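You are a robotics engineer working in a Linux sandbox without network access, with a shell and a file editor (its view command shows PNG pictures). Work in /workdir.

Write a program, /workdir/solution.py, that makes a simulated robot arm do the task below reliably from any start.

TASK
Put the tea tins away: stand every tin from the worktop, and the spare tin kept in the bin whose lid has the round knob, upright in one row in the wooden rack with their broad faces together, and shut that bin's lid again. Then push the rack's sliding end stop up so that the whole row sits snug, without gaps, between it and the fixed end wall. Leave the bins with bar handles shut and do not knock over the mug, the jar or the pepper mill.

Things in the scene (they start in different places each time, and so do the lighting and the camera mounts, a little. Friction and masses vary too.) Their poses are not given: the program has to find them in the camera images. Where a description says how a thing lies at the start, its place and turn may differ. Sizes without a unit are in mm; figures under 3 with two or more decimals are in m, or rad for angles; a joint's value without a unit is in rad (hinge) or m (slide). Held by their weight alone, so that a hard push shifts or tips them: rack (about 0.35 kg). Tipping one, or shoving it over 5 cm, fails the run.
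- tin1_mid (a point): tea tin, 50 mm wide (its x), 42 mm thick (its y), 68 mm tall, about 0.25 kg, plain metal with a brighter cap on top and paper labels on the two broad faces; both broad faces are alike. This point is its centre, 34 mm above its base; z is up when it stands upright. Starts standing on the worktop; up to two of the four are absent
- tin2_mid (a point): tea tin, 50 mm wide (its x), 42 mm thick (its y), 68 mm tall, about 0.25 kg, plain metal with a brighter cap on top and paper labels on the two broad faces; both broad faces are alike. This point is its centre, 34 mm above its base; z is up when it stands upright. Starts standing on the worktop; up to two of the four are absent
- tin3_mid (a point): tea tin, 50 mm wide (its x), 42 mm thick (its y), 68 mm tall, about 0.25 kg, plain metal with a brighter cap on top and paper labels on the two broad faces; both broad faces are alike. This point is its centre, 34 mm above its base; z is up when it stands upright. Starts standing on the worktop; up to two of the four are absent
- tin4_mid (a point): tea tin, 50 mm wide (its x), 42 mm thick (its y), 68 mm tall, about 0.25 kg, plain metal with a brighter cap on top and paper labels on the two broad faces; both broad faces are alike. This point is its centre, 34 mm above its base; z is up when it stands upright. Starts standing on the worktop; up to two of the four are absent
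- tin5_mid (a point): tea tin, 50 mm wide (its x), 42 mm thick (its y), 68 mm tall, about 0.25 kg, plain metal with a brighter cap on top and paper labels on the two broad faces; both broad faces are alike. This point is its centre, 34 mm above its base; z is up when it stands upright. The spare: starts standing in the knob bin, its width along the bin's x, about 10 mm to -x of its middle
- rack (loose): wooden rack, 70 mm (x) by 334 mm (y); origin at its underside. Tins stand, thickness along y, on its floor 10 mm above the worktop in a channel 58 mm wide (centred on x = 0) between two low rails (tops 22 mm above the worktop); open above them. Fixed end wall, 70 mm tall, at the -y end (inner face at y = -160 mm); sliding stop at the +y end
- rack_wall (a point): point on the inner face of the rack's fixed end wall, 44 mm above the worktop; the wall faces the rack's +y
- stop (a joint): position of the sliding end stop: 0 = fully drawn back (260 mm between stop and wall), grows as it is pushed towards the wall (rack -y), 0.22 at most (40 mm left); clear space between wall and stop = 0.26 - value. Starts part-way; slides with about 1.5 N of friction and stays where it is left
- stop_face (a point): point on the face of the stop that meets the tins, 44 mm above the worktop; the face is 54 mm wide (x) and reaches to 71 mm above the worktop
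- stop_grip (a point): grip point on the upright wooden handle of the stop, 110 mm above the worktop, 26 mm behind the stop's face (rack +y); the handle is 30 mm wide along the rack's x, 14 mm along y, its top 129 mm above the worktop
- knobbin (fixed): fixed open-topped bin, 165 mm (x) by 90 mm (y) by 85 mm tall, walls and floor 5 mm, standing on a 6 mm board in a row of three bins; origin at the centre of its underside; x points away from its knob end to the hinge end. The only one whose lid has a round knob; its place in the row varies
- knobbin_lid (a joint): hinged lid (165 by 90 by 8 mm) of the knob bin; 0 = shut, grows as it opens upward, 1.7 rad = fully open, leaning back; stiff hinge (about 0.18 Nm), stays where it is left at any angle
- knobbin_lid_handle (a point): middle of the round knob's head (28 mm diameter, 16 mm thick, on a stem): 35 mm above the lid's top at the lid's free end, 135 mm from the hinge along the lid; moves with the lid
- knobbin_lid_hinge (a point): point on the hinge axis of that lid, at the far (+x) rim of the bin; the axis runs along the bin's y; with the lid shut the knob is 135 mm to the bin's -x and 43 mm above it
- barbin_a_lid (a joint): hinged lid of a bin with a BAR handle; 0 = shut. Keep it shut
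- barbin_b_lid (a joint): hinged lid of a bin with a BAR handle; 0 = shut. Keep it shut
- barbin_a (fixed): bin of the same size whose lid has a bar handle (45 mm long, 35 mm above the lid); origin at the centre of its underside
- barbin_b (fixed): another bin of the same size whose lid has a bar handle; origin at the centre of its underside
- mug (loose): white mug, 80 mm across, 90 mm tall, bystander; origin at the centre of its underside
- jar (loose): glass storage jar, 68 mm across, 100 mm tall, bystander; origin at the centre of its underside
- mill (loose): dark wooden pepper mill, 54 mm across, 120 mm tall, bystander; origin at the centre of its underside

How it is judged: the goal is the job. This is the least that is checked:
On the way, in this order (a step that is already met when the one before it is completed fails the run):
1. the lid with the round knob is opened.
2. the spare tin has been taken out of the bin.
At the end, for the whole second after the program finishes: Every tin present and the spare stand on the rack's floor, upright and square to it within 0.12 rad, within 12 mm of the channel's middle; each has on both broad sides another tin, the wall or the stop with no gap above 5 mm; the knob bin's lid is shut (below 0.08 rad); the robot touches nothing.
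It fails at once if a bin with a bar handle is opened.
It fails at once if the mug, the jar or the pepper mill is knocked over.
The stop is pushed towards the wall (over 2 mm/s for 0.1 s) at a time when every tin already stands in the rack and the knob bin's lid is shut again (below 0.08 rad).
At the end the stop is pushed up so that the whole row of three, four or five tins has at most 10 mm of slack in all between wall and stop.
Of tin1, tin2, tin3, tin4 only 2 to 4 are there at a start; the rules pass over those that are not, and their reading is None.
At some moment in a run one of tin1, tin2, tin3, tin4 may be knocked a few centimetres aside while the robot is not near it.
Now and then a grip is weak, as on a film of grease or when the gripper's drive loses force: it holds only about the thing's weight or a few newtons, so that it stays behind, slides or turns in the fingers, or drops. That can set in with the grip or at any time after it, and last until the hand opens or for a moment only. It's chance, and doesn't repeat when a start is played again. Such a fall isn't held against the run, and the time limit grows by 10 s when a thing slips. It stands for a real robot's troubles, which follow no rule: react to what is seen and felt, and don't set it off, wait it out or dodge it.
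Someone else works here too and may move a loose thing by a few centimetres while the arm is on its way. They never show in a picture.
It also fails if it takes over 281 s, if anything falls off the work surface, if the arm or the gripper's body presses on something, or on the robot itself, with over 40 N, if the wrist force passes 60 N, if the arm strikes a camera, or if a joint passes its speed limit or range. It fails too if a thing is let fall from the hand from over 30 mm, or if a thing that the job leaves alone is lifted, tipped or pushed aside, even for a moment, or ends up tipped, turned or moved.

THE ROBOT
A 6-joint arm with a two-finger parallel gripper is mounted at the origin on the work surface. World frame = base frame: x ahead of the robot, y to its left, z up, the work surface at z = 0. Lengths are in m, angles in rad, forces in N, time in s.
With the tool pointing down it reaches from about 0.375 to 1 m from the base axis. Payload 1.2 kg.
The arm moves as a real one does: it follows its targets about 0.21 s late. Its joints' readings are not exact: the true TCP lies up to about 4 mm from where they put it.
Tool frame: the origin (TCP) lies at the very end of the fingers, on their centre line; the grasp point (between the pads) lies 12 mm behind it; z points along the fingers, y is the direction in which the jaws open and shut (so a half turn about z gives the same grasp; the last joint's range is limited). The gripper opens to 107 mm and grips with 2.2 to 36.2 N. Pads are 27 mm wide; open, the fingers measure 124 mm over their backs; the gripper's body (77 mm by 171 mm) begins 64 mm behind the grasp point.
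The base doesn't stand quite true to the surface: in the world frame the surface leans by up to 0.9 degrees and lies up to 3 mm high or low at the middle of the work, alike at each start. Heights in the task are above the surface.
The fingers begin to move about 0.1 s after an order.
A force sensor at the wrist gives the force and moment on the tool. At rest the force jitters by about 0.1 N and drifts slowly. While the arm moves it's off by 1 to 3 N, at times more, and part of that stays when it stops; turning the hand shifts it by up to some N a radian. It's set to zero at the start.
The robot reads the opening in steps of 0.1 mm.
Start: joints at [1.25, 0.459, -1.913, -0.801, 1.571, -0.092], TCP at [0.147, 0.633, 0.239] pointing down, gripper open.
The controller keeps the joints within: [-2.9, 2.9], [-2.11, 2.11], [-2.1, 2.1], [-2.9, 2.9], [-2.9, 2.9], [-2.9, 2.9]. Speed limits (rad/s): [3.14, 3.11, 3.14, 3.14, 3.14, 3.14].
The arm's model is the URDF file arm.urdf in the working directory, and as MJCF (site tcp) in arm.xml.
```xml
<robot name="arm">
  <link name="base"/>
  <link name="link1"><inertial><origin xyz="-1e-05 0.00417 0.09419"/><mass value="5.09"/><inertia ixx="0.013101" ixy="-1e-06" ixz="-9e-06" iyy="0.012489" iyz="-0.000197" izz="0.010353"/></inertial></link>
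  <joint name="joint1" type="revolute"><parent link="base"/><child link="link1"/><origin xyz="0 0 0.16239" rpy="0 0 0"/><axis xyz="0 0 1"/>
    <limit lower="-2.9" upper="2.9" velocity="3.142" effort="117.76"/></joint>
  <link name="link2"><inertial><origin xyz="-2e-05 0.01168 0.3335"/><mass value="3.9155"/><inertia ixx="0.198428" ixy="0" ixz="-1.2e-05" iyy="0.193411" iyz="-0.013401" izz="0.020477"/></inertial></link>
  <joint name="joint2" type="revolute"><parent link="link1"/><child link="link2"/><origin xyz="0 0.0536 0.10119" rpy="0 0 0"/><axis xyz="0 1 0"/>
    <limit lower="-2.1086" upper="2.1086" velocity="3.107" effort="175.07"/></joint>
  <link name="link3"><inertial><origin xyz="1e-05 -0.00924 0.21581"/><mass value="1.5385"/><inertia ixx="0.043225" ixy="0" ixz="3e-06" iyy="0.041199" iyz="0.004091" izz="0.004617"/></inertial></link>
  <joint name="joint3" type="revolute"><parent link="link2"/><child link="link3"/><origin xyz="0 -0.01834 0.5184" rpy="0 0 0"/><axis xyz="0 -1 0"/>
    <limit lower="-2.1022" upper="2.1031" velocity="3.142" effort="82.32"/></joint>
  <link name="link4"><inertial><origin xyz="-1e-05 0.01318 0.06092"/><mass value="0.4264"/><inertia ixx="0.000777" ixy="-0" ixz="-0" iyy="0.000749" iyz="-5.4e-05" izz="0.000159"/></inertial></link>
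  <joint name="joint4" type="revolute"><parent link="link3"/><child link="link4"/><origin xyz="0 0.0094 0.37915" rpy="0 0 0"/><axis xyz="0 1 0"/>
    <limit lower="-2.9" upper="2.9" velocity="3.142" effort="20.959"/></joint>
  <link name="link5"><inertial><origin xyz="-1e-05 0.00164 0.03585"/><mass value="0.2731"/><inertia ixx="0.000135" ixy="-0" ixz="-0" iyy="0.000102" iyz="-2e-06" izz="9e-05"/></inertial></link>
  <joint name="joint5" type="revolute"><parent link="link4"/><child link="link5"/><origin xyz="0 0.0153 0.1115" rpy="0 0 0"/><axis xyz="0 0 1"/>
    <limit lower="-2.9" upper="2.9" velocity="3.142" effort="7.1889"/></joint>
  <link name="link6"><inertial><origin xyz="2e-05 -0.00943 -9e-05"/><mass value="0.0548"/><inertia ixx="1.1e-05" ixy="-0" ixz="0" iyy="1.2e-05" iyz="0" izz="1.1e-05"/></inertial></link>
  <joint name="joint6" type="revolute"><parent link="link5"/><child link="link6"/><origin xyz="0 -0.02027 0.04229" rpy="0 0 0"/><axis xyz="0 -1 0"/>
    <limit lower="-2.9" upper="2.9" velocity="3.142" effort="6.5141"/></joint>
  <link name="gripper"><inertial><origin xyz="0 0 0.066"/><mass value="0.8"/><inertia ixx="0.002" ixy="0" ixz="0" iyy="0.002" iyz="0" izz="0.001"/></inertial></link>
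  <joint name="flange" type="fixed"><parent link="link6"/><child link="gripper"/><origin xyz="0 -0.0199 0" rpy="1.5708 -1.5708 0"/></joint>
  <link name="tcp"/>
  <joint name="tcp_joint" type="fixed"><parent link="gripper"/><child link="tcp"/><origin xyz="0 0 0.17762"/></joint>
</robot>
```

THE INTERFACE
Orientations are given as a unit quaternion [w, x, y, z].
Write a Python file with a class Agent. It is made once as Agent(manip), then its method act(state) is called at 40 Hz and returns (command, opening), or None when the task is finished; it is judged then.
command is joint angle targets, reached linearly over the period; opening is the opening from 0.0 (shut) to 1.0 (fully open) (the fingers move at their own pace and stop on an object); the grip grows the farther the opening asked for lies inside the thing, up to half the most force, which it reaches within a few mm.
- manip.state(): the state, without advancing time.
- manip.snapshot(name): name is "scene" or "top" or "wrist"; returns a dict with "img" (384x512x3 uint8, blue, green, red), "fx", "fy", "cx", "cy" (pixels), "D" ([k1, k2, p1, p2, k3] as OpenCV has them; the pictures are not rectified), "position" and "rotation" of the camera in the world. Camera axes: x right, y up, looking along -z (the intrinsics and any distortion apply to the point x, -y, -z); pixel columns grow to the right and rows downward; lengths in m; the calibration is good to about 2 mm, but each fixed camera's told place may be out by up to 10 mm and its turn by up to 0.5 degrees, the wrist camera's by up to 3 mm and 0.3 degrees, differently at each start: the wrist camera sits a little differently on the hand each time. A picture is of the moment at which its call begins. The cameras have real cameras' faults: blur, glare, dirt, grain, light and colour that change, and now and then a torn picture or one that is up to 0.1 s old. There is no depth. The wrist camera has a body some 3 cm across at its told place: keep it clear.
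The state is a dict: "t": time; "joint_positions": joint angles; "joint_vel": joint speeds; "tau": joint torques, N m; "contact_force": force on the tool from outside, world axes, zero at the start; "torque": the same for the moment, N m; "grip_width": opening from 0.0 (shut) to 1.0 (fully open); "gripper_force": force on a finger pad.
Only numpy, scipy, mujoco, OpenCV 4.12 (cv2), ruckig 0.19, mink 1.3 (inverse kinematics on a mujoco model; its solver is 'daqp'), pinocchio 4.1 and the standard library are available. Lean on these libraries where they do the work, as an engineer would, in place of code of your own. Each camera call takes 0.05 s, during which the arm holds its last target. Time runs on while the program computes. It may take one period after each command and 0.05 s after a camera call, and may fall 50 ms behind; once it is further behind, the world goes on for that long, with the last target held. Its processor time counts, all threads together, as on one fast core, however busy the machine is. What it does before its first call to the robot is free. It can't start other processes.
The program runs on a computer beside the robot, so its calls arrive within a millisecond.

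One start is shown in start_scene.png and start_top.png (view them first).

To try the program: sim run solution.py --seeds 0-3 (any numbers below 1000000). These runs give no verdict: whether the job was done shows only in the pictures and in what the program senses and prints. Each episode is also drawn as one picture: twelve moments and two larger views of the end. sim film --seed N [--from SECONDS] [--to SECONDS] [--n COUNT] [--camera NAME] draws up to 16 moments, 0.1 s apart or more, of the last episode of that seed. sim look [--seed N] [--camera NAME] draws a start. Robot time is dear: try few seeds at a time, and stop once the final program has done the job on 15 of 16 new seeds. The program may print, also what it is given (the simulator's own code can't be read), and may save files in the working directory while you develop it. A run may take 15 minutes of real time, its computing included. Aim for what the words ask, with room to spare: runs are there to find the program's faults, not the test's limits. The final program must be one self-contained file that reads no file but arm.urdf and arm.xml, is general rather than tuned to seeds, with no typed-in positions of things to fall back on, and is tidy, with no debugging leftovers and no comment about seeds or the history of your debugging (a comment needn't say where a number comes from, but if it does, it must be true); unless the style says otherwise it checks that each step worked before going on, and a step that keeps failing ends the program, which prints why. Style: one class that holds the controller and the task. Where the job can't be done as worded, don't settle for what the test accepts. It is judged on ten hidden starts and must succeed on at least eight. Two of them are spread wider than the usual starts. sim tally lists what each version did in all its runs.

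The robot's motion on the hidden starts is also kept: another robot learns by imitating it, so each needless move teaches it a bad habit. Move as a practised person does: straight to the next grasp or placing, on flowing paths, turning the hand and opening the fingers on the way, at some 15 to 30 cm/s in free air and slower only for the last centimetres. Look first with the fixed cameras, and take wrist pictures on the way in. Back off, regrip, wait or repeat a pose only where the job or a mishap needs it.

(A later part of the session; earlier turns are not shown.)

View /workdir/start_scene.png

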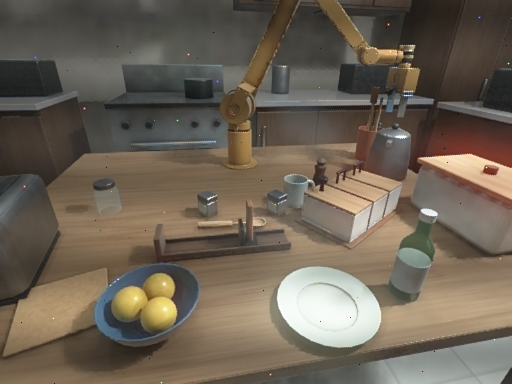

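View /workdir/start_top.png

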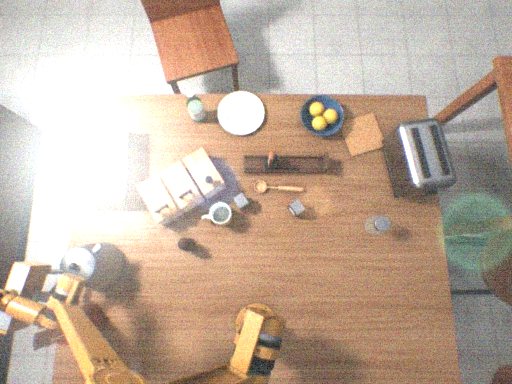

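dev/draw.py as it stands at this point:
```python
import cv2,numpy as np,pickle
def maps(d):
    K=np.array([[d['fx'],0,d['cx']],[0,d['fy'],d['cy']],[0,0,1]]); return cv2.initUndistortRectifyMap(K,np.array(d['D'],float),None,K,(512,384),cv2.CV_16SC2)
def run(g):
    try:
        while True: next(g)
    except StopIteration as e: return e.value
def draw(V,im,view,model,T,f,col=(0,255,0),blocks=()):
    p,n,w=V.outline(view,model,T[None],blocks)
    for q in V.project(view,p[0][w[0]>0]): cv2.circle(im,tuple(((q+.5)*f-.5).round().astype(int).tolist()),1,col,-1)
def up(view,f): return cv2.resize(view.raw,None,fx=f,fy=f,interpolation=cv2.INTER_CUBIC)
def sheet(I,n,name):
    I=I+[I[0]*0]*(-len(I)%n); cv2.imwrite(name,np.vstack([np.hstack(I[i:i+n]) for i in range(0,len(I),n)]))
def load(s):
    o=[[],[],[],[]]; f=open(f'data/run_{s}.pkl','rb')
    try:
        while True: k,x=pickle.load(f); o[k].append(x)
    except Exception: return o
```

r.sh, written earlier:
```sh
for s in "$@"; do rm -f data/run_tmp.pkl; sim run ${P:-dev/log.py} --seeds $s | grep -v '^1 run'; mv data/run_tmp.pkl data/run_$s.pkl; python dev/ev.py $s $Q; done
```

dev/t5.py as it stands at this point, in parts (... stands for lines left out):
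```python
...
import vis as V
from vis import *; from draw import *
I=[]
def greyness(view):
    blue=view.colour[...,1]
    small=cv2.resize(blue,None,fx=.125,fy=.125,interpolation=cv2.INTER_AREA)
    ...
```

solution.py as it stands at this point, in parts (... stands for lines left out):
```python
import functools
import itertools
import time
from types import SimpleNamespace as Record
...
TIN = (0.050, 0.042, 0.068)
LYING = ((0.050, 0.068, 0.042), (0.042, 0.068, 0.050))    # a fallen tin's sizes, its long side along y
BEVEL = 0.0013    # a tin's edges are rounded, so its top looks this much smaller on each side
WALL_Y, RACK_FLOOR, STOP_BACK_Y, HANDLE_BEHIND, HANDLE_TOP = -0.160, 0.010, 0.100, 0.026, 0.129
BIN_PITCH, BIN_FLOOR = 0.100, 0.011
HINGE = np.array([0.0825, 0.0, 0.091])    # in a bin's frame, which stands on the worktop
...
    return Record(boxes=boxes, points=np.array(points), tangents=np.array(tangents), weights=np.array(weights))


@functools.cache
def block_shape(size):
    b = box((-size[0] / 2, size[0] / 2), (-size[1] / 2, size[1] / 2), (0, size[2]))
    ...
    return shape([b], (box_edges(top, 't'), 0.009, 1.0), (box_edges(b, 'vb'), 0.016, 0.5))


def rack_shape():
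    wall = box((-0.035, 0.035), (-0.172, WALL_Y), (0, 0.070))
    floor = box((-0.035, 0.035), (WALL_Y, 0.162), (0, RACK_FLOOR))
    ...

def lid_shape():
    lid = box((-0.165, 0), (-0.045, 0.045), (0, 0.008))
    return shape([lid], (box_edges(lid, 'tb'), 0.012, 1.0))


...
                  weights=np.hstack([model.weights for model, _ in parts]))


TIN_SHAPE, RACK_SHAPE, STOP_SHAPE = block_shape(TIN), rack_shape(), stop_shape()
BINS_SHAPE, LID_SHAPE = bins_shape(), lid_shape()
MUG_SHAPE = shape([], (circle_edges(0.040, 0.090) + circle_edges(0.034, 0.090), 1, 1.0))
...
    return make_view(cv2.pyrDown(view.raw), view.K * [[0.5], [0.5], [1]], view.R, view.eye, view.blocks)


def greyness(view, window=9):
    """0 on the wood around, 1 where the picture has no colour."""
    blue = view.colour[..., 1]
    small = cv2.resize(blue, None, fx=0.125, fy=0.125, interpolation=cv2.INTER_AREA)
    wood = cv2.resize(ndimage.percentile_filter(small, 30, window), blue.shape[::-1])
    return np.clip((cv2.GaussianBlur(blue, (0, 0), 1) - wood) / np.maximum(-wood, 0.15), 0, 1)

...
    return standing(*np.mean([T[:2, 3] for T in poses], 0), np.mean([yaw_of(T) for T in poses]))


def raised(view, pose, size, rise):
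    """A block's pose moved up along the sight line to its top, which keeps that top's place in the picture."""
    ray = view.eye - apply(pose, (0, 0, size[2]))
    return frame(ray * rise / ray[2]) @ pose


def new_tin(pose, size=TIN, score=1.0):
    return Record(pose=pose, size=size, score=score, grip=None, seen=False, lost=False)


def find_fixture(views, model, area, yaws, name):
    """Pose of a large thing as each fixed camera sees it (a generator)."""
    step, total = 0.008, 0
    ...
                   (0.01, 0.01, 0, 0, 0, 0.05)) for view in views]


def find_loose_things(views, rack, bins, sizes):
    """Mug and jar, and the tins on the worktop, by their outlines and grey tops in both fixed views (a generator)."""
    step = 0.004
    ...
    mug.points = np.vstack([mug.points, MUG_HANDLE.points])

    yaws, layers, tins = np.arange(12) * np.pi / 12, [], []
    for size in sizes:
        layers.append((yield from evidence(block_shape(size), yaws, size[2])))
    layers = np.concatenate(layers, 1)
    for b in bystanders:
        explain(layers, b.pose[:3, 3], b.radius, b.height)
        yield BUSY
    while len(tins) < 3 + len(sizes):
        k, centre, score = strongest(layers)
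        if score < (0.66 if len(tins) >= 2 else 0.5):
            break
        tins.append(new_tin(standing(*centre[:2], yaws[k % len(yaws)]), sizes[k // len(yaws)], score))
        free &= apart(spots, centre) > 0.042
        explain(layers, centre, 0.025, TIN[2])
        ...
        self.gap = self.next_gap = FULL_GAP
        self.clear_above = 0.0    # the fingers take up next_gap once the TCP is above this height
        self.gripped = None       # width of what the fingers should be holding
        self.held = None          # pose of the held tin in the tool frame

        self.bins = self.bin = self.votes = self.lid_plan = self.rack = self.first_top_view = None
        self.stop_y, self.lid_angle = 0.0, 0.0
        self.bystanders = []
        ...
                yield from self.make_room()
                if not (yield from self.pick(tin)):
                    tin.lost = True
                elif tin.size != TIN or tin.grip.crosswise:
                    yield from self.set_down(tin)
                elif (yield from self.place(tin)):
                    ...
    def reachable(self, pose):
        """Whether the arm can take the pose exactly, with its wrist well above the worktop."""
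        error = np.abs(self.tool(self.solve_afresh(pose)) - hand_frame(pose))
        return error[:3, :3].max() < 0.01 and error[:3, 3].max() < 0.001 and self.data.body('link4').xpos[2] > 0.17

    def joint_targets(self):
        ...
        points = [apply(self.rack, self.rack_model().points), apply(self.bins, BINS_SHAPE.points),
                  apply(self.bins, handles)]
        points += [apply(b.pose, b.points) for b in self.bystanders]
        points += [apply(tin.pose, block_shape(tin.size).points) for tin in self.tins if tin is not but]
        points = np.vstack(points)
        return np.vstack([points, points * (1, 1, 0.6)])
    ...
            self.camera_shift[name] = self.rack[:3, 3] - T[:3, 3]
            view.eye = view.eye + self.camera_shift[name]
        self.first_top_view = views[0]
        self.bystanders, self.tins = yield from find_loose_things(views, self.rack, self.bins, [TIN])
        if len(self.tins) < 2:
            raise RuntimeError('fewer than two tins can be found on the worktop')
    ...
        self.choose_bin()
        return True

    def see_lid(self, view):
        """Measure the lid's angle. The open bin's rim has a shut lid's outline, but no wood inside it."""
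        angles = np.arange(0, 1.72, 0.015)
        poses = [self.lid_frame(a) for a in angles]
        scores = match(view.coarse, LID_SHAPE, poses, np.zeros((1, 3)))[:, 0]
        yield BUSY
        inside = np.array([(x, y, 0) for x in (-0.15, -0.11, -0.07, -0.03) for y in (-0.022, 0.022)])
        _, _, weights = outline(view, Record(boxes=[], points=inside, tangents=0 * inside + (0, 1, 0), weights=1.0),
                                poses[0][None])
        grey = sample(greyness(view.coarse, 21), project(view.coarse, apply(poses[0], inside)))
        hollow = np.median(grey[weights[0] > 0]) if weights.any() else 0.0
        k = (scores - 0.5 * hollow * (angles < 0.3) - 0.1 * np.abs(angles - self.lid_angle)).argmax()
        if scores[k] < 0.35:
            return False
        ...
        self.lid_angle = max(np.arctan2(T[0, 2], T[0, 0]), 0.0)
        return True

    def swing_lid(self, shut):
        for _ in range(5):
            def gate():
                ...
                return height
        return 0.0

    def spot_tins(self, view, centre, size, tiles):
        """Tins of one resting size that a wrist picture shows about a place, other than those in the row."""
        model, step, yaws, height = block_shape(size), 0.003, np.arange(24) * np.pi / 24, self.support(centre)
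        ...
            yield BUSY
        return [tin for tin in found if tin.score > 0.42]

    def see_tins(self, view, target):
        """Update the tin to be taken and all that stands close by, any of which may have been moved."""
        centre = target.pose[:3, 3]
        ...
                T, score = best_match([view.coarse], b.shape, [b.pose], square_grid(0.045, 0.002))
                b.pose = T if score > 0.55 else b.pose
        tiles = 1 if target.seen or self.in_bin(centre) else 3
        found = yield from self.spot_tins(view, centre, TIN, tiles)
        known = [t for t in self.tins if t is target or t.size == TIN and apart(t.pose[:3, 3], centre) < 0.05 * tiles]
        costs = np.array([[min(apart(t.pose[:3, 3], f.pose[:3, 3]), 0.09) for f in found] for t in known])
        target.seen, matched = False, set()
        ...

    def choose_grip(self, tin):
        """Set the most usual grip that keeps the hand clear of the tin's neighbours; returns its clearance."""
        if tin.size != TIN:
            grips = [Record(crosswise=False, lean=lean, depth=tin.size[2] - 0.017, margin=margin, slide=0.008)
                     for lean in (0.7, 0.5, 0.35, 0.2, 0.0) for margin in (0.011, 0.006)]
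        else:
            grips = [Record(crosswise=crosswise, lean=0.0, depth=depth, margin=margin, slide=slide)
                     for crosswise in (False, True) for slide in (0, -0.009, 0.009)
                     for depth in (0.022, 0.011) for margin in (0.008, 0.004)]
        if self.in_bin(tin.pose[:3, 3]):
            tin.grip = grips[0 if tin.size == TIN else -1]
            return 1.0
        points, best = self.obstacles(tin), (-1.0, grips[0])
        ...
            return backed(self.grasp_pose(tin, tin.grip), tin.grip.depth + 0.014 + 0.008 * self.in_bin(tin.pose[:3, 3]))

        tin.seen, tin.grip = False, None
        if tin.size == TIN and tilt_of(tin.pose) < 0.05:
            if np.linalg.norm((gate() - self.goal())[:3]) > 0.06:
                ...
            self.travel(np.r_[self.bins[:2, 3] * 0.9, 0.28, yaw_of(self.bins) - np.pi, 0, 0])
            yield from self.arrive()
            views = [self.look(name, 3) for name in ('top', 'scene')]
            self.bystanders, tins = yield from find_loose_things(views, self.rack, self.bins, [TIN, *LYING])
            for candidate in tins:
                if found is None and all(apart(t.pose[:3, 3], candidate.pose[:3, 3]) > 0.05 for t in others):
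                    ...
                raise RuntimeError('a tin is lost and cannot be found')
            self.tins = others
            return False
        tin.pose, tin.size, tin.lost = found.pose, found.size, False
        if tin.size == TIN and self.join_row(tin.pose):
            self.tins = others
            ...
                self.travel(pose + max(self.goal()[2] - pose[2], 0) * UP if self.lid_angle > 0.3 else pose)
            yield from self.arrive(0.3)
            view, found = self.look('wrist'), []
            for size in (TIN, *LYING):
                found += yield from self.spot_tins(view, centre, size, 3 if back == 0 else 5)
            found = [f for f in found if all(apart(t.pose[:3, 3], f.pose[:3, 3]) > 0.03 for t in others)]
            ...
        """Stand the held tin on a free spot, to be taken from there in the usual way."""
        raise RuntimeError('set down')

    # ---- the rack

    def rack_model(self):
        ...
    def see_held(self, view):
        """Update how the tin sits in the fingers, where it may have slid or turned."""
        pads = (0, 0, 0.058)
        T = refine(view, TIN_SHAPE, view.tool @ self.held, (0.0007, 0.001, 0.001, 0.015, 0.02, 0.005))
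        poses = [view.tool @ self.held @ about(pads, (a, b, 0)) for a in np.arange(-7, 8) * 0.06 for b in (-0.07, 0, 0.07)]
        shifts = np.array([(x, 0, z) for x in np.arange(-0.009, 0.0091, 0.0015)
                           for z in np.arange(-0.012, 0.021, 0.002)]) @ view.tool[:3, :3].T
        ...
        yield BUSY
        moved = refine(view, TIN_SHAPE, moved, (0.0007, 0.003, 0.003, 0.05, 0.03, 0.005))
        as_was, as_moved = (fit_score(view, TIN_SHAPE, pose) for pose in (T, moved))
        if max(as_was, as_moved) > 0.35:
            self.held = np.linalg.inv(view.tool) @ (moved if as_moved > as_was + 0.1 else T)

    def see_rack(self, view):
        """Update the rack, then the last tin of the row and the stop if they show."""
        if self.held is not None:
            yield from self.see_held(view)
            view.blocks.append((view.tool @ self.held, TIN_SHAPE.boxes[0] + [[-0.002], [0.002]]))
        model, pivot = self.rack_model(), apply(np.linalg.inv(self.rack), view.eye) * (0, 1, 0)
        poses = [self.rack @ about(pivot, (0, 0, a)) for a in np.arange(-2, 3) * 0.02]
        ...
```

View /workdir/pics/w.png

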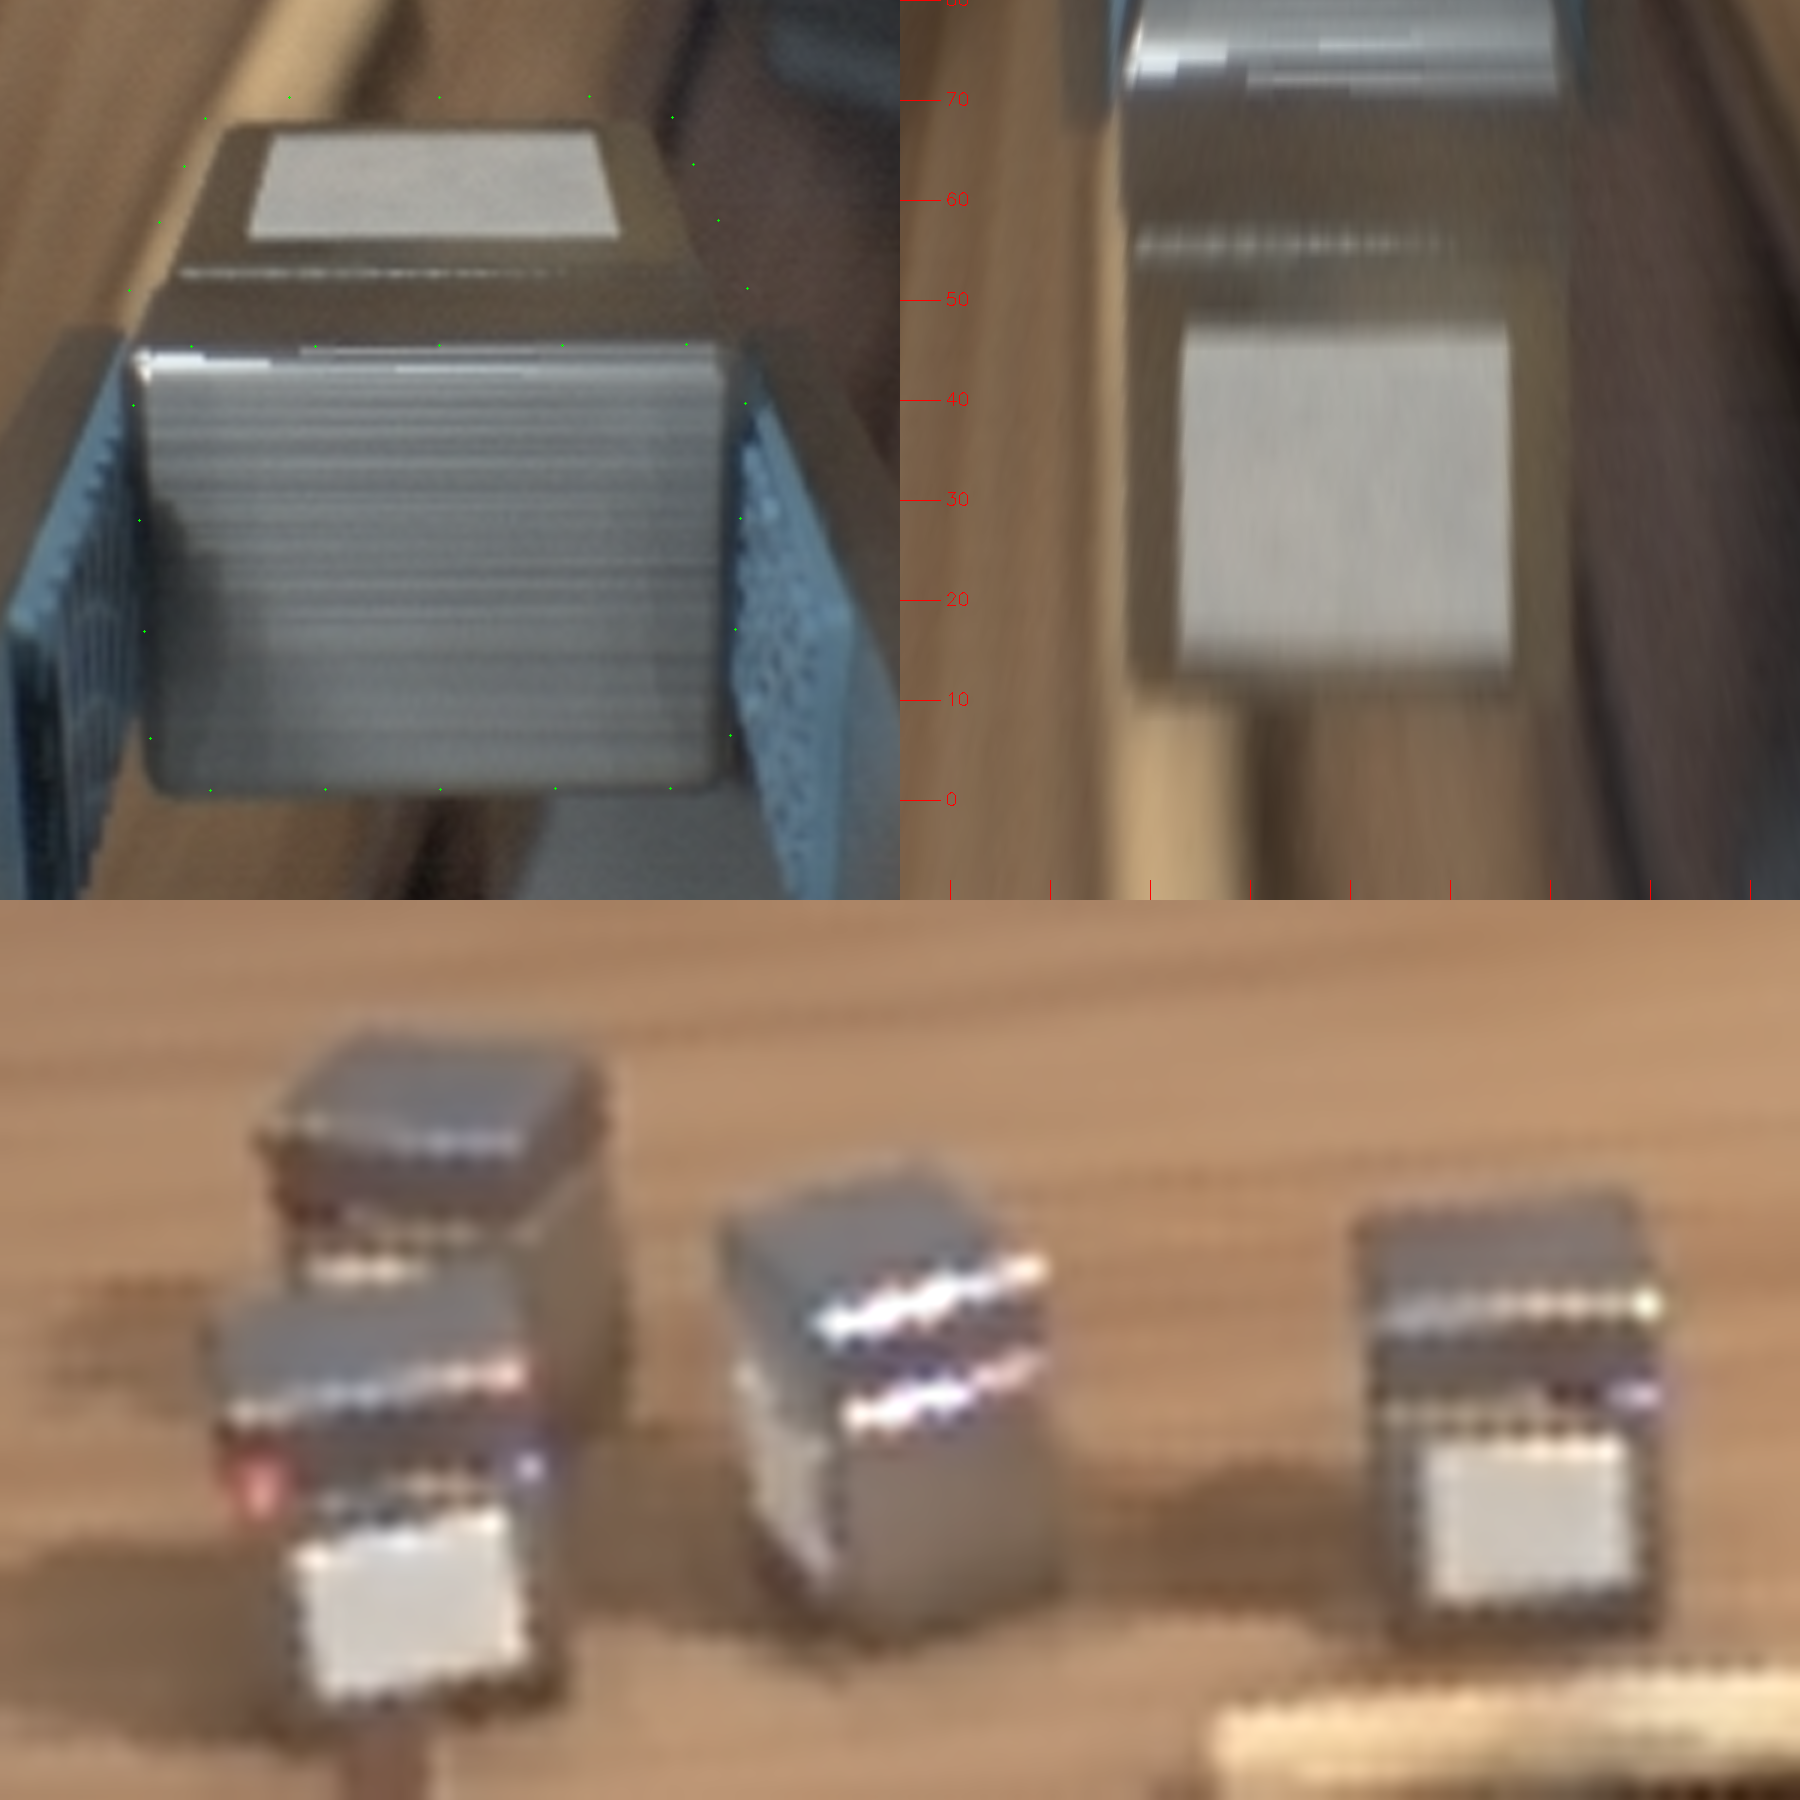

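```bash
cd /workdir; cat > dev/t10.py <<'E'
import sys,pickle; sys.path.insert(0,'.');sys.path.insert(0,'dev')
import solution as V
from solution import *; from draw import *
np.set_printoptions(suppress=True,precision=2,linewidth=150)
D=[]
class M:
    def state(s): return s.d['st']
    def snapshot(s,n): return s.d
for sd in(0,3,11):
    l,P=pickle.load(open(f'data/sv_{sd}.pkl','rb')); m=M(); a=Agent(m); m.d=P[2]; a.state=P[2]['st']; run(a.calibrate_wrist_camera())
    a.bins=a.bin=a.rack=frame((5,5,0))
    for i in(11,14,17):
        m.d=P[i]; v=a.look('wrist')
        for c in((.45,v.eye[1]+.04,0),):
            for t in run(a.spot_tins(v,np.array(c),TIN,5)):
                if t.score>.6: D.append((v,t.pose))
L,N,Vs,E=load(1)
for n in N:
    d=Vs[n[2]]
    if n[2] in(12,13,37,38,39):
        v=make_view(d['raw'],d['K'],d['R'],d['eye'])
        if n[1]=='spot_tins' and fit_score(v,TIN_SHAPE,n[4])>.7: D.append((v,n[4]))
H=[n[4] for n in N if n[2]==39][0]; d=Vs[39]; D+=[(make_view(d['raw'],d['K'],d['R'],d['eye']),H)]*3
print(len(D))
def sh(p):
    ci,cz,bi,bz,lw,ly,l0,l1=p*1e-3
    b=box((-.025+bi,.025-bi),(-.021+bi,.021-bi),(bz,.066)); c=box((-.025+ci,.025-ci),(-.021+ci,.021-ci),(0,cz)); lab=[]
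    o=b.copy(); o[:,1]=np.clip(o[:,1],-ly,ly)
    for s in(-1,1):
        r=[(-lw,s*ly,l0),(lw,s*ly,l0),(lw,s*ly,l1),(-lw,s*ly,l1)]; lab+=list(zip(r,r[1:]+r[:1]))
    return shape([o],(box_edges(c,'t'),.009,1.),(box_edges(b,'vb'),.016,.5),(lab,.011,.7))
p=np.array([1.7,67.3,2.3,1.2,16.5,19.8,9.5,42])
for it in range(4):
    m=sh(p); D=[(v,refine(v,m,T,(.003,.003,0,0,0,.05))) for v,T in D]
    f=lambda p:np.mean([fit_score(v,m,T) for m in[sh(p)] for v,T in D])
    print(p,f(p))
    for k in(0,2,3,4,5,6,7): p=max([p+np.eye(8)[k]*d for d in np.arange(-4,4.1)*(.25 if k<6 else .7)],key=f)
print(np.array([fit_score(v,m,T) for v,T in D]))
I=[]
for v,T in D[:16]+D[-2:]:
    im=up(v,4); draw(V,im,v,m,T,4); u=np.clip(project(v,apply(T,(0,0,.034)))*4,[200,200],[1848,1336]).astype(int); I.append(im[u[1]-200:u[1]+200,u[0]-200:u[0]+200])
sheet(I,5,'pics/w.png')
E
python dev/t10.py
```

View /workdir/pics/w.png

```text
21
[ 1.7 67.3  2.3  1.2 16.5 19.8  9.5 42. ] 0.7918060535476321
[ 1.7  67.3   1.55  2.2  17.5  19.8  10.9  40.6 ] 0.8078542635554359
[ 1.7  67.3   1.3   3.2  17.5  20.05 13.7  40.6 ] 0.8115667047954741
[ 1.7  67.3   1.3   4.2  16.5  20.05 13.7  40.6 ] 0.8120689420473008
[0.85 0.88 0.85 0.89 0.85 0.8  0.81 0.73 0.68 0.65 0.79 0.88 0.81 0.79 0.76 0.78 0.87 0.91 0.83 0.83 0.83]
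```

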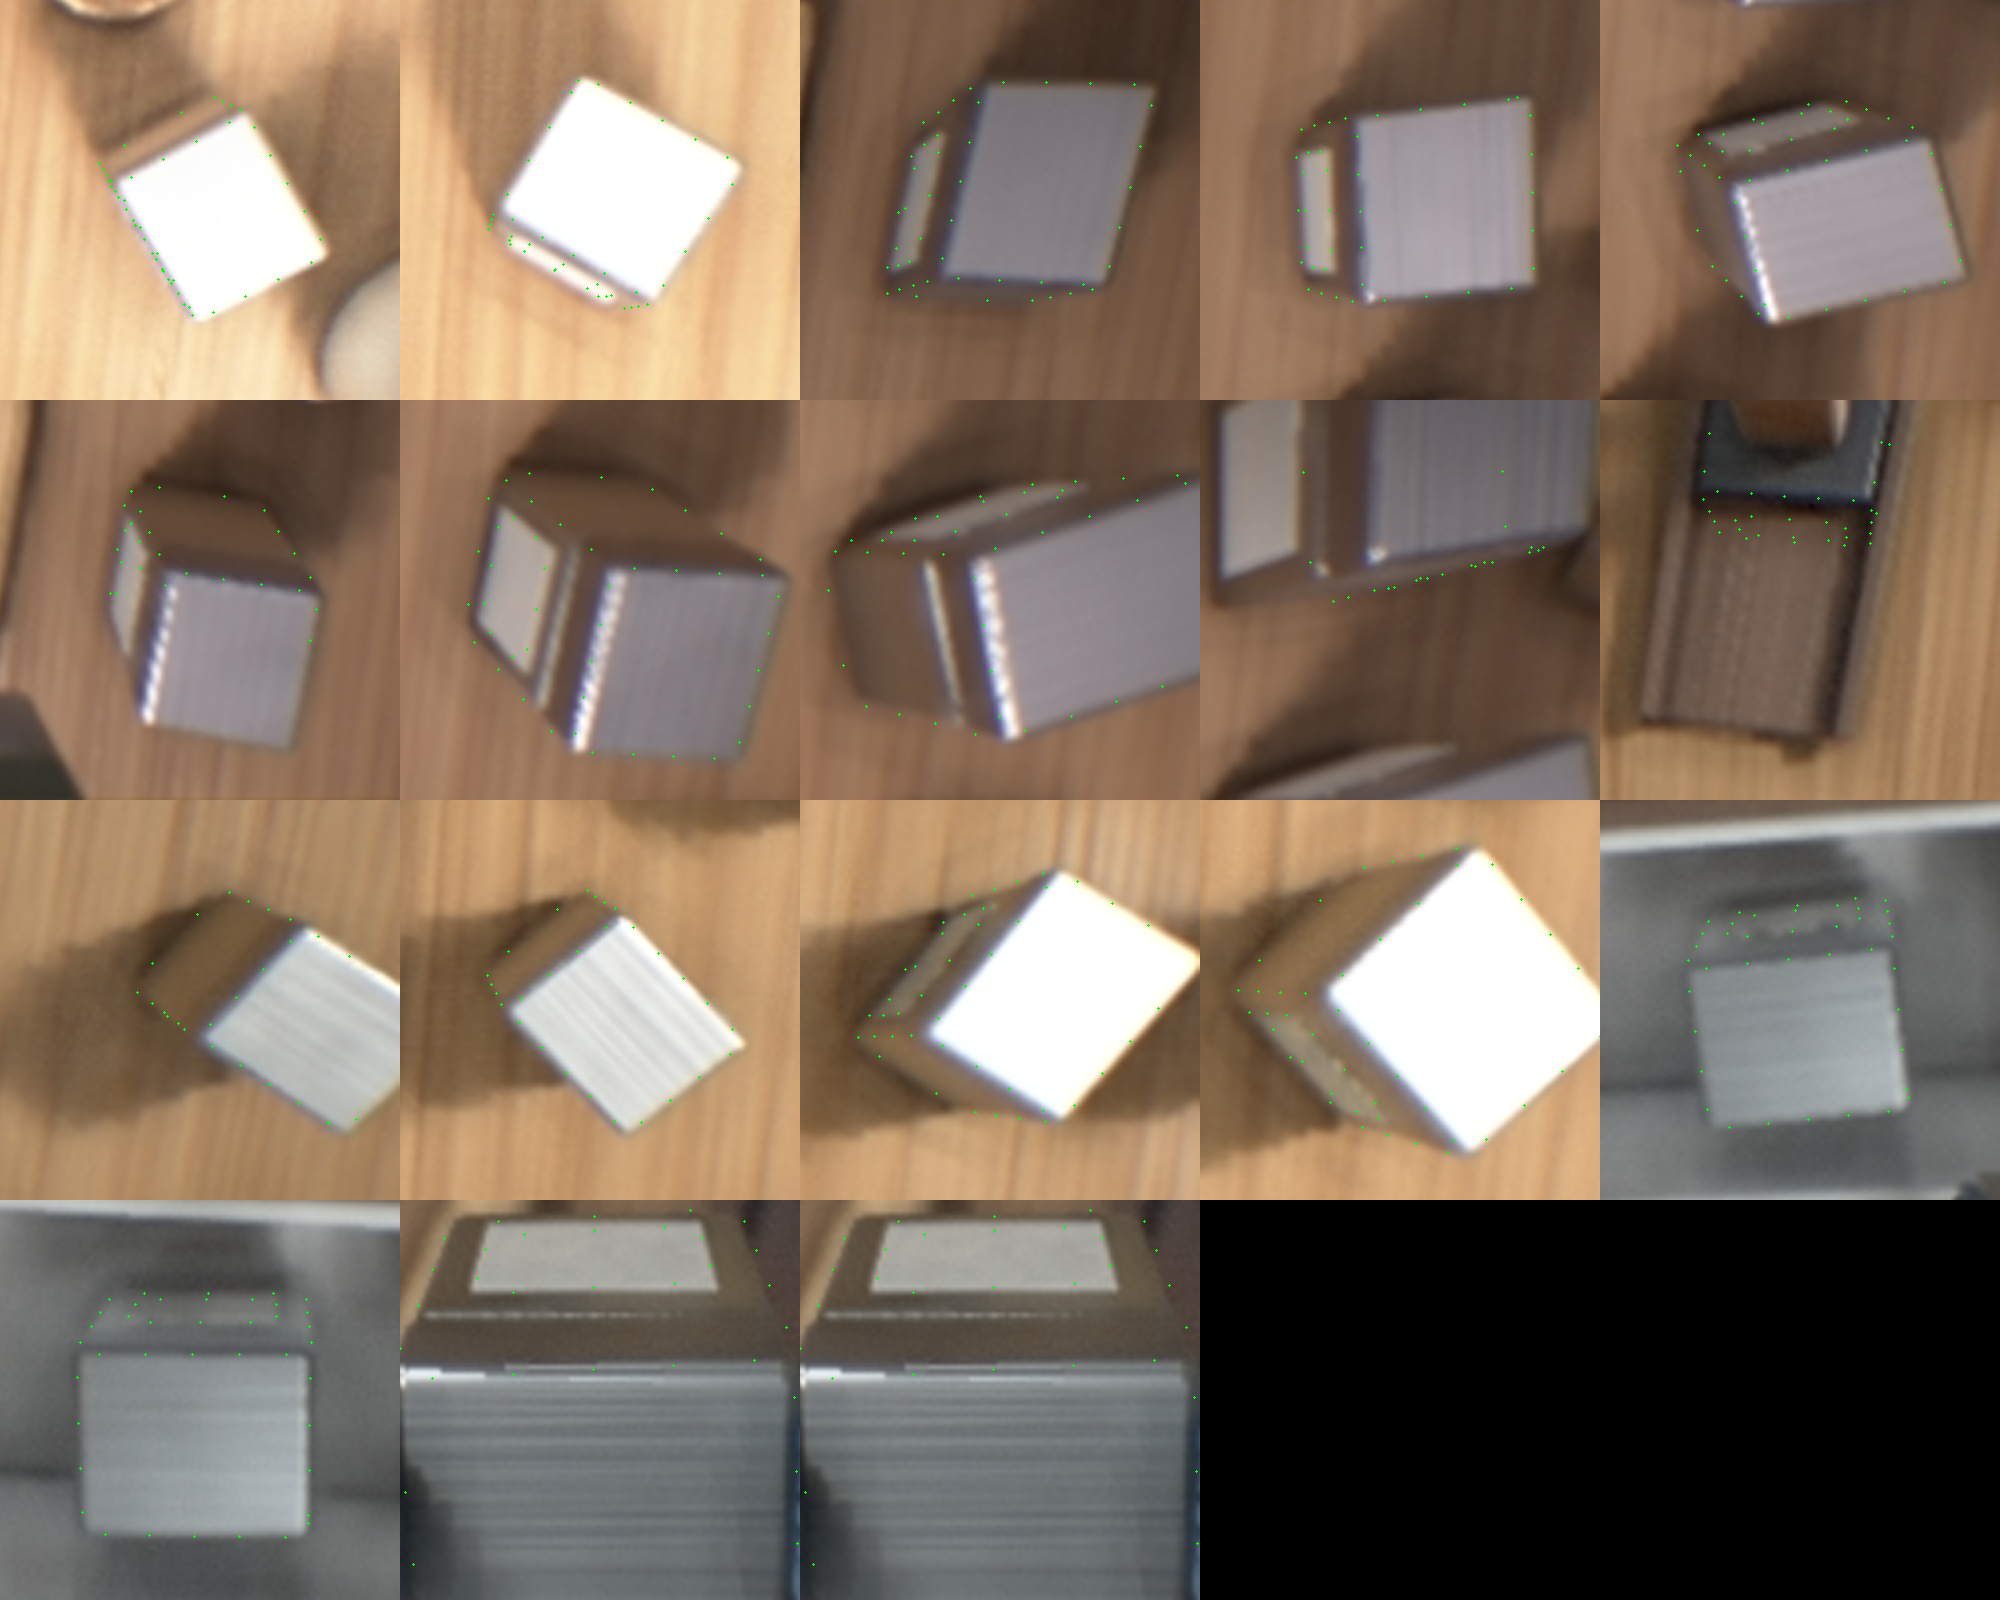

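```bash
cd /workdir; cat > dev/p1.py <<'E'
s=open('solution.py').read()
def rep(a,b,n=1):
    global s
    assert s.count(a)>=1,a
    s=s.replace(a,b)
def between(a,b,new):
    global s
    i=s.index(a); j=s.index(b,i); s=s[:i]+new+s[j:]
between("LYING = ","WALL_Y, RACK","BEVEL = 0.0017    # a tin's edges are rounded, so its outline shows this far inside its size\n")
between("@functools.cache","def rack_shape",'''def resting(rotvec):
    """A tin at rest after a turn from upright: its size and model in a frame that stands under its middle."""
    T = frame(rotvec=rotvec)
    size = np.abs(T[:3, :3]) @ TIN
    T = frame((0, 0, size[2] / 2)) @ T @ frame((0, 0, -TIN[2] / 2))
    x, y = size[:2] / 2 - BEVEL
    body = box((-x, x), (-y, y), (0.003, size[2] - 0.0007))
    labels = []
    for face in (-0.020, 0.020):
        corners = apply(T, [(-0.017, face, 0.0115), (0.017, face, 0.0115), (0.017, face, 0.0415), (-0.017, face, 0.0415)])
        labels += list(zip(corners, np.roll(corners, 1, 0)))
    seam = apply(T, box_edges(box((-0.024, 0.024), (-0.020, 0.020), (0, 0.052)), 't'))
    groups = (box_edges(body, 't'), 0.009, 1.0), (box_edges(body, 'vb'), 0.016, 0.5), (labels, 0.012, 0.7), (seam, 0.016, 0.3)
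    return Record(size=size, shape=shape([body - [(0, 0, 0), (0, 0, 0.0005)]], *groups), outline=shape([body], *groups[:2]),
                  top=np.array([(i * x, j * y, size[2]) for i in (-0.7, 0, 0.7) for j in (-0.7, 0, 0.7)]))


''')
rep("import functools\n","")
rep("TIN_SHAPE, RACK_SHAPE, STOP_SHAPE = block_shape(TIN), rack_shape(), stop_shape()","""UPRIGHT, INVERTED = resting((0, 0, 0)), resting((np.pi, 0, 0))
ON_FACE, ON_SIDE = resting((-np.pi / 2, 0, 0)), resting(np.full(3, -2 * np.pi / 27 ** 0.5))     # cap towards +y
TIN_SHAPE, RACK_SHAPE, STOP_SHAPE = UPRIGHT.shape, rack_shape(), stop_shape()""")
rep("    return shape([lid], (box_edges(lid, 'tb'), 0.012, 1.0))","""    sides = [((-0.165, y, z), (-0.03, y, z)) for y in (-0.045, 0.045) for z in (0, 0.008)]
    end = [((-0.165, -0.045, z), (-0.165, 0.045, z)) for z in (0, 0.008)]
    return shape([lid], (sides, 0.012, 1.0), (end, 0.007, 1.0))""")
rep("def greyness(view, window=9):","def greyness(view):");rep("small, 30, window)","small, 30, 9)")
rep('''def raised(view, pose, size, rise):
    """A block's pose moved up along the sight line to its top, which keeps that top's place in the picture."""
    ray = view.eye - apply(pose, (0, 0, size[2]))''','''def raised(view, pose, rest, rise):
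    """A tin's pose moved up along the sight line to its top, which keeps that top's place in the picture."""
    ray = view.eye - apply(pose, (0, 0, rest.size[2]))''')
between("def new_tin","def find_fixture",'''def new_tin(pose, rest=UPRIGHT, score=1.0):
    return Record(pose=pose, rest=rest, score=score, grip=None, seen=False, lost=False)


def tin_score(view, rest, pose):
    """How well a wrist picture bears out a tin: its edges, and a top that shows and is grey."""
    top = Record(boxes=[], points=rest.top, tangents=np.tile((1.0, 0, 0), (len(rest.top), 1)), weights=1.0)
    points, _, weights = outline(view, top, pose[None])
    shown = points[weights > 0]
    if len(shown) < 5:
        return 0.0
    wood = np.percentile(view.coarse.colour[::4, ::4, 1], 25)
    grey = (np.median(sample(view.colour, project(view, shown))[:, 1]) - wood) / max(-wood, 0.15)
    return fit_score(view, rest.shape, pose) - 0.4 * np.clip(1 - 2 * grey, 0, 1) - 0.03 * (len(rest.top) - len(shown))


def fit_leaning(view, tin):
    """Let a fallen tin tilt, in case it has come to rest against something; keeps the better fit."""
    best, top = tin.score + 0.05, (0, 0, tin.rest.size[2])
    for tilt in itertools.product(np.arange(-3, 4) * 0.15, repeat=2):
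        T = tin.pose @ about(top, (*tilt, 0))
        lowest = apply(T, tin.rest.top * (1.5, 1.5, 0))[:, 2].min()
        T = raised(view, T, tin.rest, tin.floor - lowest)
        T, _ = best_match([view], tin.rest.shape, [T], square_grid(0.003, 0.001))
        T = refine(view, tin.rest.shape, T, (0.002, 0.002, 0.002, 0.05, 0.05, 0.08), widths=(1.8, 1.2, 0.8))
        score = tin_score(view, tin.rest, T)
        if score > best and tilt_of(T) > 0.1:
            best, found = score, T
        yield BUSY
    if best > tin.score + 0.05:
        tin.pose, tin.score = found, best - 0.05


'''.replace("tin.floor - lowest","tin.pose[2, 3] - lowest"))
rep("bins, sizes):","bins, rests):")
rep('''    for size in sizes:
        layers.append((yield from evidence(block_shape(size), yaws, size[2])))''','''    for rest in rests:
        layers.append((yield from evidence(rest.outline, yaws, rest.size[2])))''')
rep("3 + len(sizes)","3 + len(rests)");rep("sizes[k // len(yaws)]","rests[k // len(yaws)]")
rep("self.rack, self.bins, [TIN])","self.rack, self.bins, [UPRIGHT])");rep("[TIN, *LYING]","[UPRIGHT, ON_FACE, ON_SIDE]")
rep("tin.size != TIN","tin.rest is not UPRIGHT");rep("tin.size == TIN","tin.rest is UPRIGHT");rep("t.size == TIN","t.rest is UPRIGHT")
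rep("block_shape(tin.size).points","tin.rest.outline.points * (1.08, 1.08, 1)")
rep("tin.pose, tin.size, tin.lost = found.pose, found.size, False","tin.pose, tin.rest, tin.lost = found.pose, found.rest, False")
rep("tin.size[","tin.rest.size[")
rep("tin.rest.size[tin.grip.crosswise]","tin.grip.width");rep("tin.rest.size[grip.crosswise]","grip.width")
rep("Record(crosswise=False, lean=lean,","Record(crosswise=False, width=tin.rest.size[0], lean=lean,")
rep("Record(crosswise=crosswise, lean=0.0,","Record(crosswise=crosswise, width=TIN[crosswise], lean=0.0,")
between("    def see_lid","    def swing_lid",'''    def see_lid(self, view):
        """Check the lid's angle, about where it is thought to be: the open bin's rim looks like a shut lid."""
        angles = np.arange(max(self.lid_angle - 0.35, -0.01), min(self.lid_angle + 0.35, 1.71), 0.005)
        scores = match(view.coarse, LID_SHAPE, [self.lid_frame(a) for a in angles],
                       np.array([-0.001, 0, 0.001])[:, None] * self.bin[:3, 1]).max(1)
        yield BUSY
        k = (scores - 0.2 * np.abs(angles - self.lid_angle)).argmax()
        if scores[k] > 0.35 and abs(angles[k] - self.lid_angle) > 0.04:
            self.lid_angle = max(angles[k], 0.0)
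        return scores[k] > 0.35

''')
between("    def spot_tins","    def see_tins",'''    def spot_tins(self, view, centre, rest, tiles):
        """Tins resting in one way that a wrist picture shows about a place, other than those in the row."""
        step, yaws, height = 0.003, np.arange(24) * np.pi / 24, self.support(centre)
        if self.in_bin(centre):
            view.blocks += [(self.bin, box((-0.0825, 0.0825), y, (0, HINGE[2]))) for y in ((-0.15, -0.04), (0.04, 0.15))]
        half = tiles * TILE * step / 2
        area = [(c - half, c + half - step) for c in centre[:2]]
        scores = yield from scan(view.coarse, rest.outline, area, yaws, step, height)
        best = scores.max(0)
        spots = np.moveaxis(np.indices(best.shape), 0, -1) * step + centre[:2] - half
        for T in self.row:
            best[apart(spots, (self.rack @ T)[:3, 3]) < 0.03] = 0
        found, twin = [], np.pi / 2 if rest.size[2] > 0.06 else np.pi
        while len(found) <= tiles and best.max() > 0.33:
            i, j = np.unravel_index(best.argmax(), best.shape)
            best[apart(spots, spots[i, j]) < 0.038] = 0
            T = standing(*spots[i, j], yaws[scores[:, i, j].argmax()], height)
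            T = raised(view, T, rest, self.support(T[:3, 3]) - height)
            fits = [refine(view, rest.shape, T @ frame(rotvec=(0, 0, a)), (0.005, 0.005, 0, 0, 0, 0.1)) for a in (0, twin)]
            found.append(max((new_tin(T, rest, tin_score(view, rest, T)) for T in fits), key=lambda t: t.score))
            yield BUSY
        return [tin for tin in found if tin.score > 0.42]

''')
rep("self.spot_tins(view, centre, TIN, tiles)","self.spot_tins(view, centre, UPRIGHT, tiles)")
rep('''        if not tin.grip.crosswise and self.held[1, 0] < 0 and tin.rest is UPRIGHT:
            self.held = self.held @ frame(rotvec=(0, 0, np.pi))
''','''        if tin.rest is UPRIGHT and self.held[0, 1] > 0:                              # both broad faces are alike
            self.held = self.held @ frame(rotvec=(0, 0, np.pi))
        self.as_gripped = self.held
''')
rep("        self.held = None          # pose of the held tin in the tool frame\n","        self.held = None          # pose of the held tin in the tool frame\n        self.as_gripped = None    # the same when it was gripped, or last seen to have slid\n")
between("            for size in (TIN, *LYING):","    # ---- the rack",'''            for rest in (UPRIGHT, ON_FACE, ON_SIDE, INVERTED):
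                if rest is INVERTED or not any(f.score > 0.72 for f in found):
                    tins = yield from self.spot_tins(view, centre, rest, 3 if back == 0 else 5)
                    found += [f for f in tins if all(apart(t.pose[:3, 3], f.pose[:3, 3]) > 0.03 for t in others)]
            found.sort(key=lambda f: -f.score)
            if found and found[0].score < 0.72:
                for f in found[:3]:
                    yield from fit_leaning(view, f)
            best = max(found, key=lambda f: f.score - 0.06 * (f.rest is INVERTED), default=None)
            if best and best.score > (0.62 if back == 0 else 0.5):
                return best
        return None

    def free_spots(self):
        """Places within easy reach where the first top view showed bare worktop and nothing stands now."""
        view, points = self.first_top_view, self.obstacles(None)
        busy = cv2.dilate(cv2.blur(np.linalg.norm(view.edges, axis=-1), (3, 3)), np.ones((21, 21)))
        spots = np.array([(r * np.cos(a), r * np.sin(a), 0) for r in np.arange(0.40, 0.57, 0.02)
                          for a in np.arange(-0.75, -0.05, 0.05)])
        room = np.array([apart(points, spot).min() for spot in spots])
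        cost = sample(busy, project(view, spots)) - 3 * np.minimum(room, 0.12) + 0.3 * apart(spots, self.goal())
        return [spots[k] for k in np.argsort(cost) if room[k] > 0.06][:25]

    def plan_set_down(self, tin):
        """Hand pose that puts the held tin on a free spot: as it is if upright, else turned nearly onto its base."""
        points, size = self.obstacles(None), tin.rest.size
        low_parts = np.array([corner for b in (BODY, CAMERA) for corner in itertools.product(*b.T)])
        for turn in [0.0] if tin.rest is UPRIGHT else [1.37, 1.2]:
            height = (size[1] * np.sin(turn) + size[2] * np.cos(turn)) / 2
            tipped = frame(rotvec=(turn, 0, 0)) @ frame((0, 0, -size[2] / 2)) @ np.linalg.inv(self.held)
            for x, y, _ in self.free_spots():
                poses = [hand_pose(standing(x, y, yaw, height) @ tipped, np.arctan2(y, x) - 0.1 - np.pi)
                         for yaw in np.arange(12) * np.pi / 6]
                for pose in sorted(poses, key=lambda p: np.linalg.norm((p - self.goal())[3:])):
                    if (apply(hand_frame(pose), low_parts)[:, 2].min() > 0.03
                            and clearance(pose, tin.grip.width + 0.03, points) > 0.012
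                            and self.reachable(pose) and self.reachable(pose + 0.1 * UP)):
                        return pose
                    yield BUSY
        raise RuntimeError('there is no room to stand a tin up')

    def set_down(self, tin):
        """Put the held tin on a free spot, to be taken from there in the usual way."""
        self.shift(0.06 * UP, CLIMB)
        pose = yield from self.plan_set_down(tin)
        self.travel(pose + 0.06 * UP, 0.06, 0.17)
        self.move(pose + 0.015 * UP, SINK, RAMP)
        self.move(pose - 0.01 * UP, CREEP, RAMP)
        yield from self.pause(self.time_left() - 1.3)
        yield from self.press(UP[:3], 3.5)
        self.let_go(tin, tin.grip.width + 0.03)
        yield from self.pause(0.5)
        self.move(backed(self.goal(), 0.05), CLIMB)
        self.shift(0.03 * UP, CLIMB, 0.2)

''')
rep("xpos[2] > 0.17","xpos[2] > 0.19")
rep('''        T = refine(view, TIN_SHAPE, view.tool @ self.held, (0.0007, 0.001, 0.001, 0.015, 0.02, 0.005))
        poses = [view.tool @ self.held @ about(pads, (a, b, 0)) for a in np.arange(-7, 8) * 0.06 for b in (-0.07, 0, 0.07)]''','''        before = view.tool @ self.as_gripped
        T = refine(view, TIN_SHAPE, before, (0.0007, 0.0007, 0.0007, 0.008, 0.01, 0.005))
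        poses = [before @ about(pads, (a, b, 0)) for a in np.arange(-8, 9) * 0.05 for b in (-0.07, 0, 0.07)]''')
rep('''        if max(as_was, as_moved) > 0.35:
            self.held = np.linalg.inv(view.tool) @ (moved if as_moved > as_was + 0.1 else T)''','''        if as_moved > max(as_was + 0.12, 0.5):
            self.held = self.as_gripped = np.linalg.inv(view.tool) @ moved
        elif as_was > 0.35:
            self.held = np.linalg.inv(view.tool) @ T''')
rep("TIN_SHAPE.boxes[0] + [[-0.002], [0.002]]","TIN_SHAPE.boxes[0] + [[-0.004], [0.004]]")
open('solution.py','w').write(s)
E
python dev/p1.py; sed -i 's/a\[0\].size)/a[0].rest.size)/; s/(r.size,/(r.rest.size,r.rest is INVERTED,/' dev/log.py
python -c "
from solution import *
for r in(ON_FACE,ON_SIDE,INVERTED): print(r.size, r.shape.points[r.shape.weights==.7].mean(0).round(3))"; bash dev/r.sh 1
```

```text
[0.05  0.068 0.042] [ 0.    -0.007  0.023]
[0.042 0.068 0.05 ] [-0.    -0.008  0.025]
[0.05  0.042 0.068] [ 0.    -0.002  0.041]
seed 1: ran (50.41 s, 0.21 s of it while the program computed)
  peaks (forces smoothed over 0.04 s; joint_speed as a share of its limit): {'wrist_N': 34.05, 'joint_speed': 0.46}; upsets: ['tin3 knocked at 41.4 s']
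  printed:
    A tin slipped from the fingers at 41.0 s.
    Giving up: a tin cannot be lowered into the rack.
seed 1 drawn, picture: /workdir/pics/film_61_1.png
    5.06 home_in 2.50s True 
    9.01 swing_lid 6.45s None 1.67
    11.33 home_in 2.32s True 
    12.63 pick 3.62s True ({'crosswise': False, 'width': 0.05, 'lean': 0.0, 'depth': 0.022, 'margin': 0.008, 'slide': 0}, ([0.05 , 0.042, 0.068]))
    15.68 home_in 3.05s True 
    17.31 press 1.62s True 
    17.31 lower_into_rack 1.62s True ('base', ([   0.2, -138.6,    9.4]), 'held', ([ 0.4,  4.4, 50.2]), ([ 0.008, -0.087]))
    17.56 place 4.92s True (([ 1.000e-01, -1.398e+02]), 'stop', (28.0))
    20.06 home_in 2.50s True 
    23.96 swing_lid 6.40s None 0.0
    25.81 home_in 1.85s True 
    27.03 pick 3.07s True ({'crosswise': False, 'width': 0.05, 'lean': 0.0, 'depth': 0.022, 'margin': 0.008, 'slide': 0}, ([0.05 , 0.042, 0.068]))
    29.28 home_in 2.25s True 
    30.88 press 1.60s True 
    30.88 lower_into_rack 1.60s True ('base', ([  0. , -97.3,   9.9]), 'held', ([-0.4, -0.5, 45.6]), ([-0.006, -0.005]))
    31.13 place 4.10s True (([  0.3, -97.8]), 'stop', (25.5))
    32.71 home_in 1.58s True 
    33.93 pick 2.80s True ({'crosswise': False, 'width': 0.05, 'lean': 0.0, 'depth': 0.022, 'margin': 0.008, 'slide': 0}, ([0.05 , 0.042, 0.068]))
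    35.28 home_in 1.35s True 
    36.88 press 1.60s True 
    36.88 lower_into_rack 1.60s True ('base', ([  0. , -55.3,   9.6]), 'held', ([ 0.4, -0.4, 46.2]), ([ 0.001, -0.006]))
    37.13 place 3.20s True (([  0.2, -55.7]), 'stop', (25.5))
    39.21 home_in 2.08s True 
    40.43 pick 3.30s True ({'crosswise': False, 'width': 0.05, 'lean': 0.0, 'depth': 0.022, 'margin': 0.008, 'slide': 0}, ([0.05 , 0.042, 0.068]))
    42.21 search_near (([0.05 , 0.042, 0.068]), False, np.float32(0.89), ([ 0.346, -0.27 , -0.001]), (0.0))
    42.21 recover 1.20s True 
    42.73 home_in 0.52s True 
    43.96 pick 1.75s True ({'crosswise': False, 'width': 0.05, 'lean': 0.0, 'depth': 0.022, 'margin': 0.008, 'slide': 0}, ([0.05 , 0.042, 0.068]))
    45.73 home_in 1.77s True 
    46.31 press 0.58s True 
    46.38 lower_into_rack 0.65s False ('base', ([ -0.7, -10.1,  76.4]), 'held', ([ 0.2, -0.3, 46.2]), ([-0.003, -0.007]))
    46.58 home_in 0.20s True 
    47.18 press 0.60s True 
    47.26 lower_into_rack 0.67s False ('base', ([-0.3, -9.4, 74.3]), 'held', ([-0.6, -0.1, 45.7]), ([-0.006, -0.004]))
    47.46 home_in 0.20s True 
    48.08 press 0.62s True 
    48.16 lower_into_rack 0.70s False ('base', ([ 0.1, -8.8, 71.9]), 'held', ([-1.1, -0.1, 45.1]), ([-0.012, -0.003]))
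    48.48 home_in 0.33s True 
    49.03 press 0.55s True 
    49.11 lower_into_rack 0.62s False ('base', ([ 1.4, -9.1, 77.9]), 'held', ([ 2.2, -0. , 36.3]), ([-0.023, -0.017]))
    cpu [0.035, 0.035, 0.044, 0.087]
```

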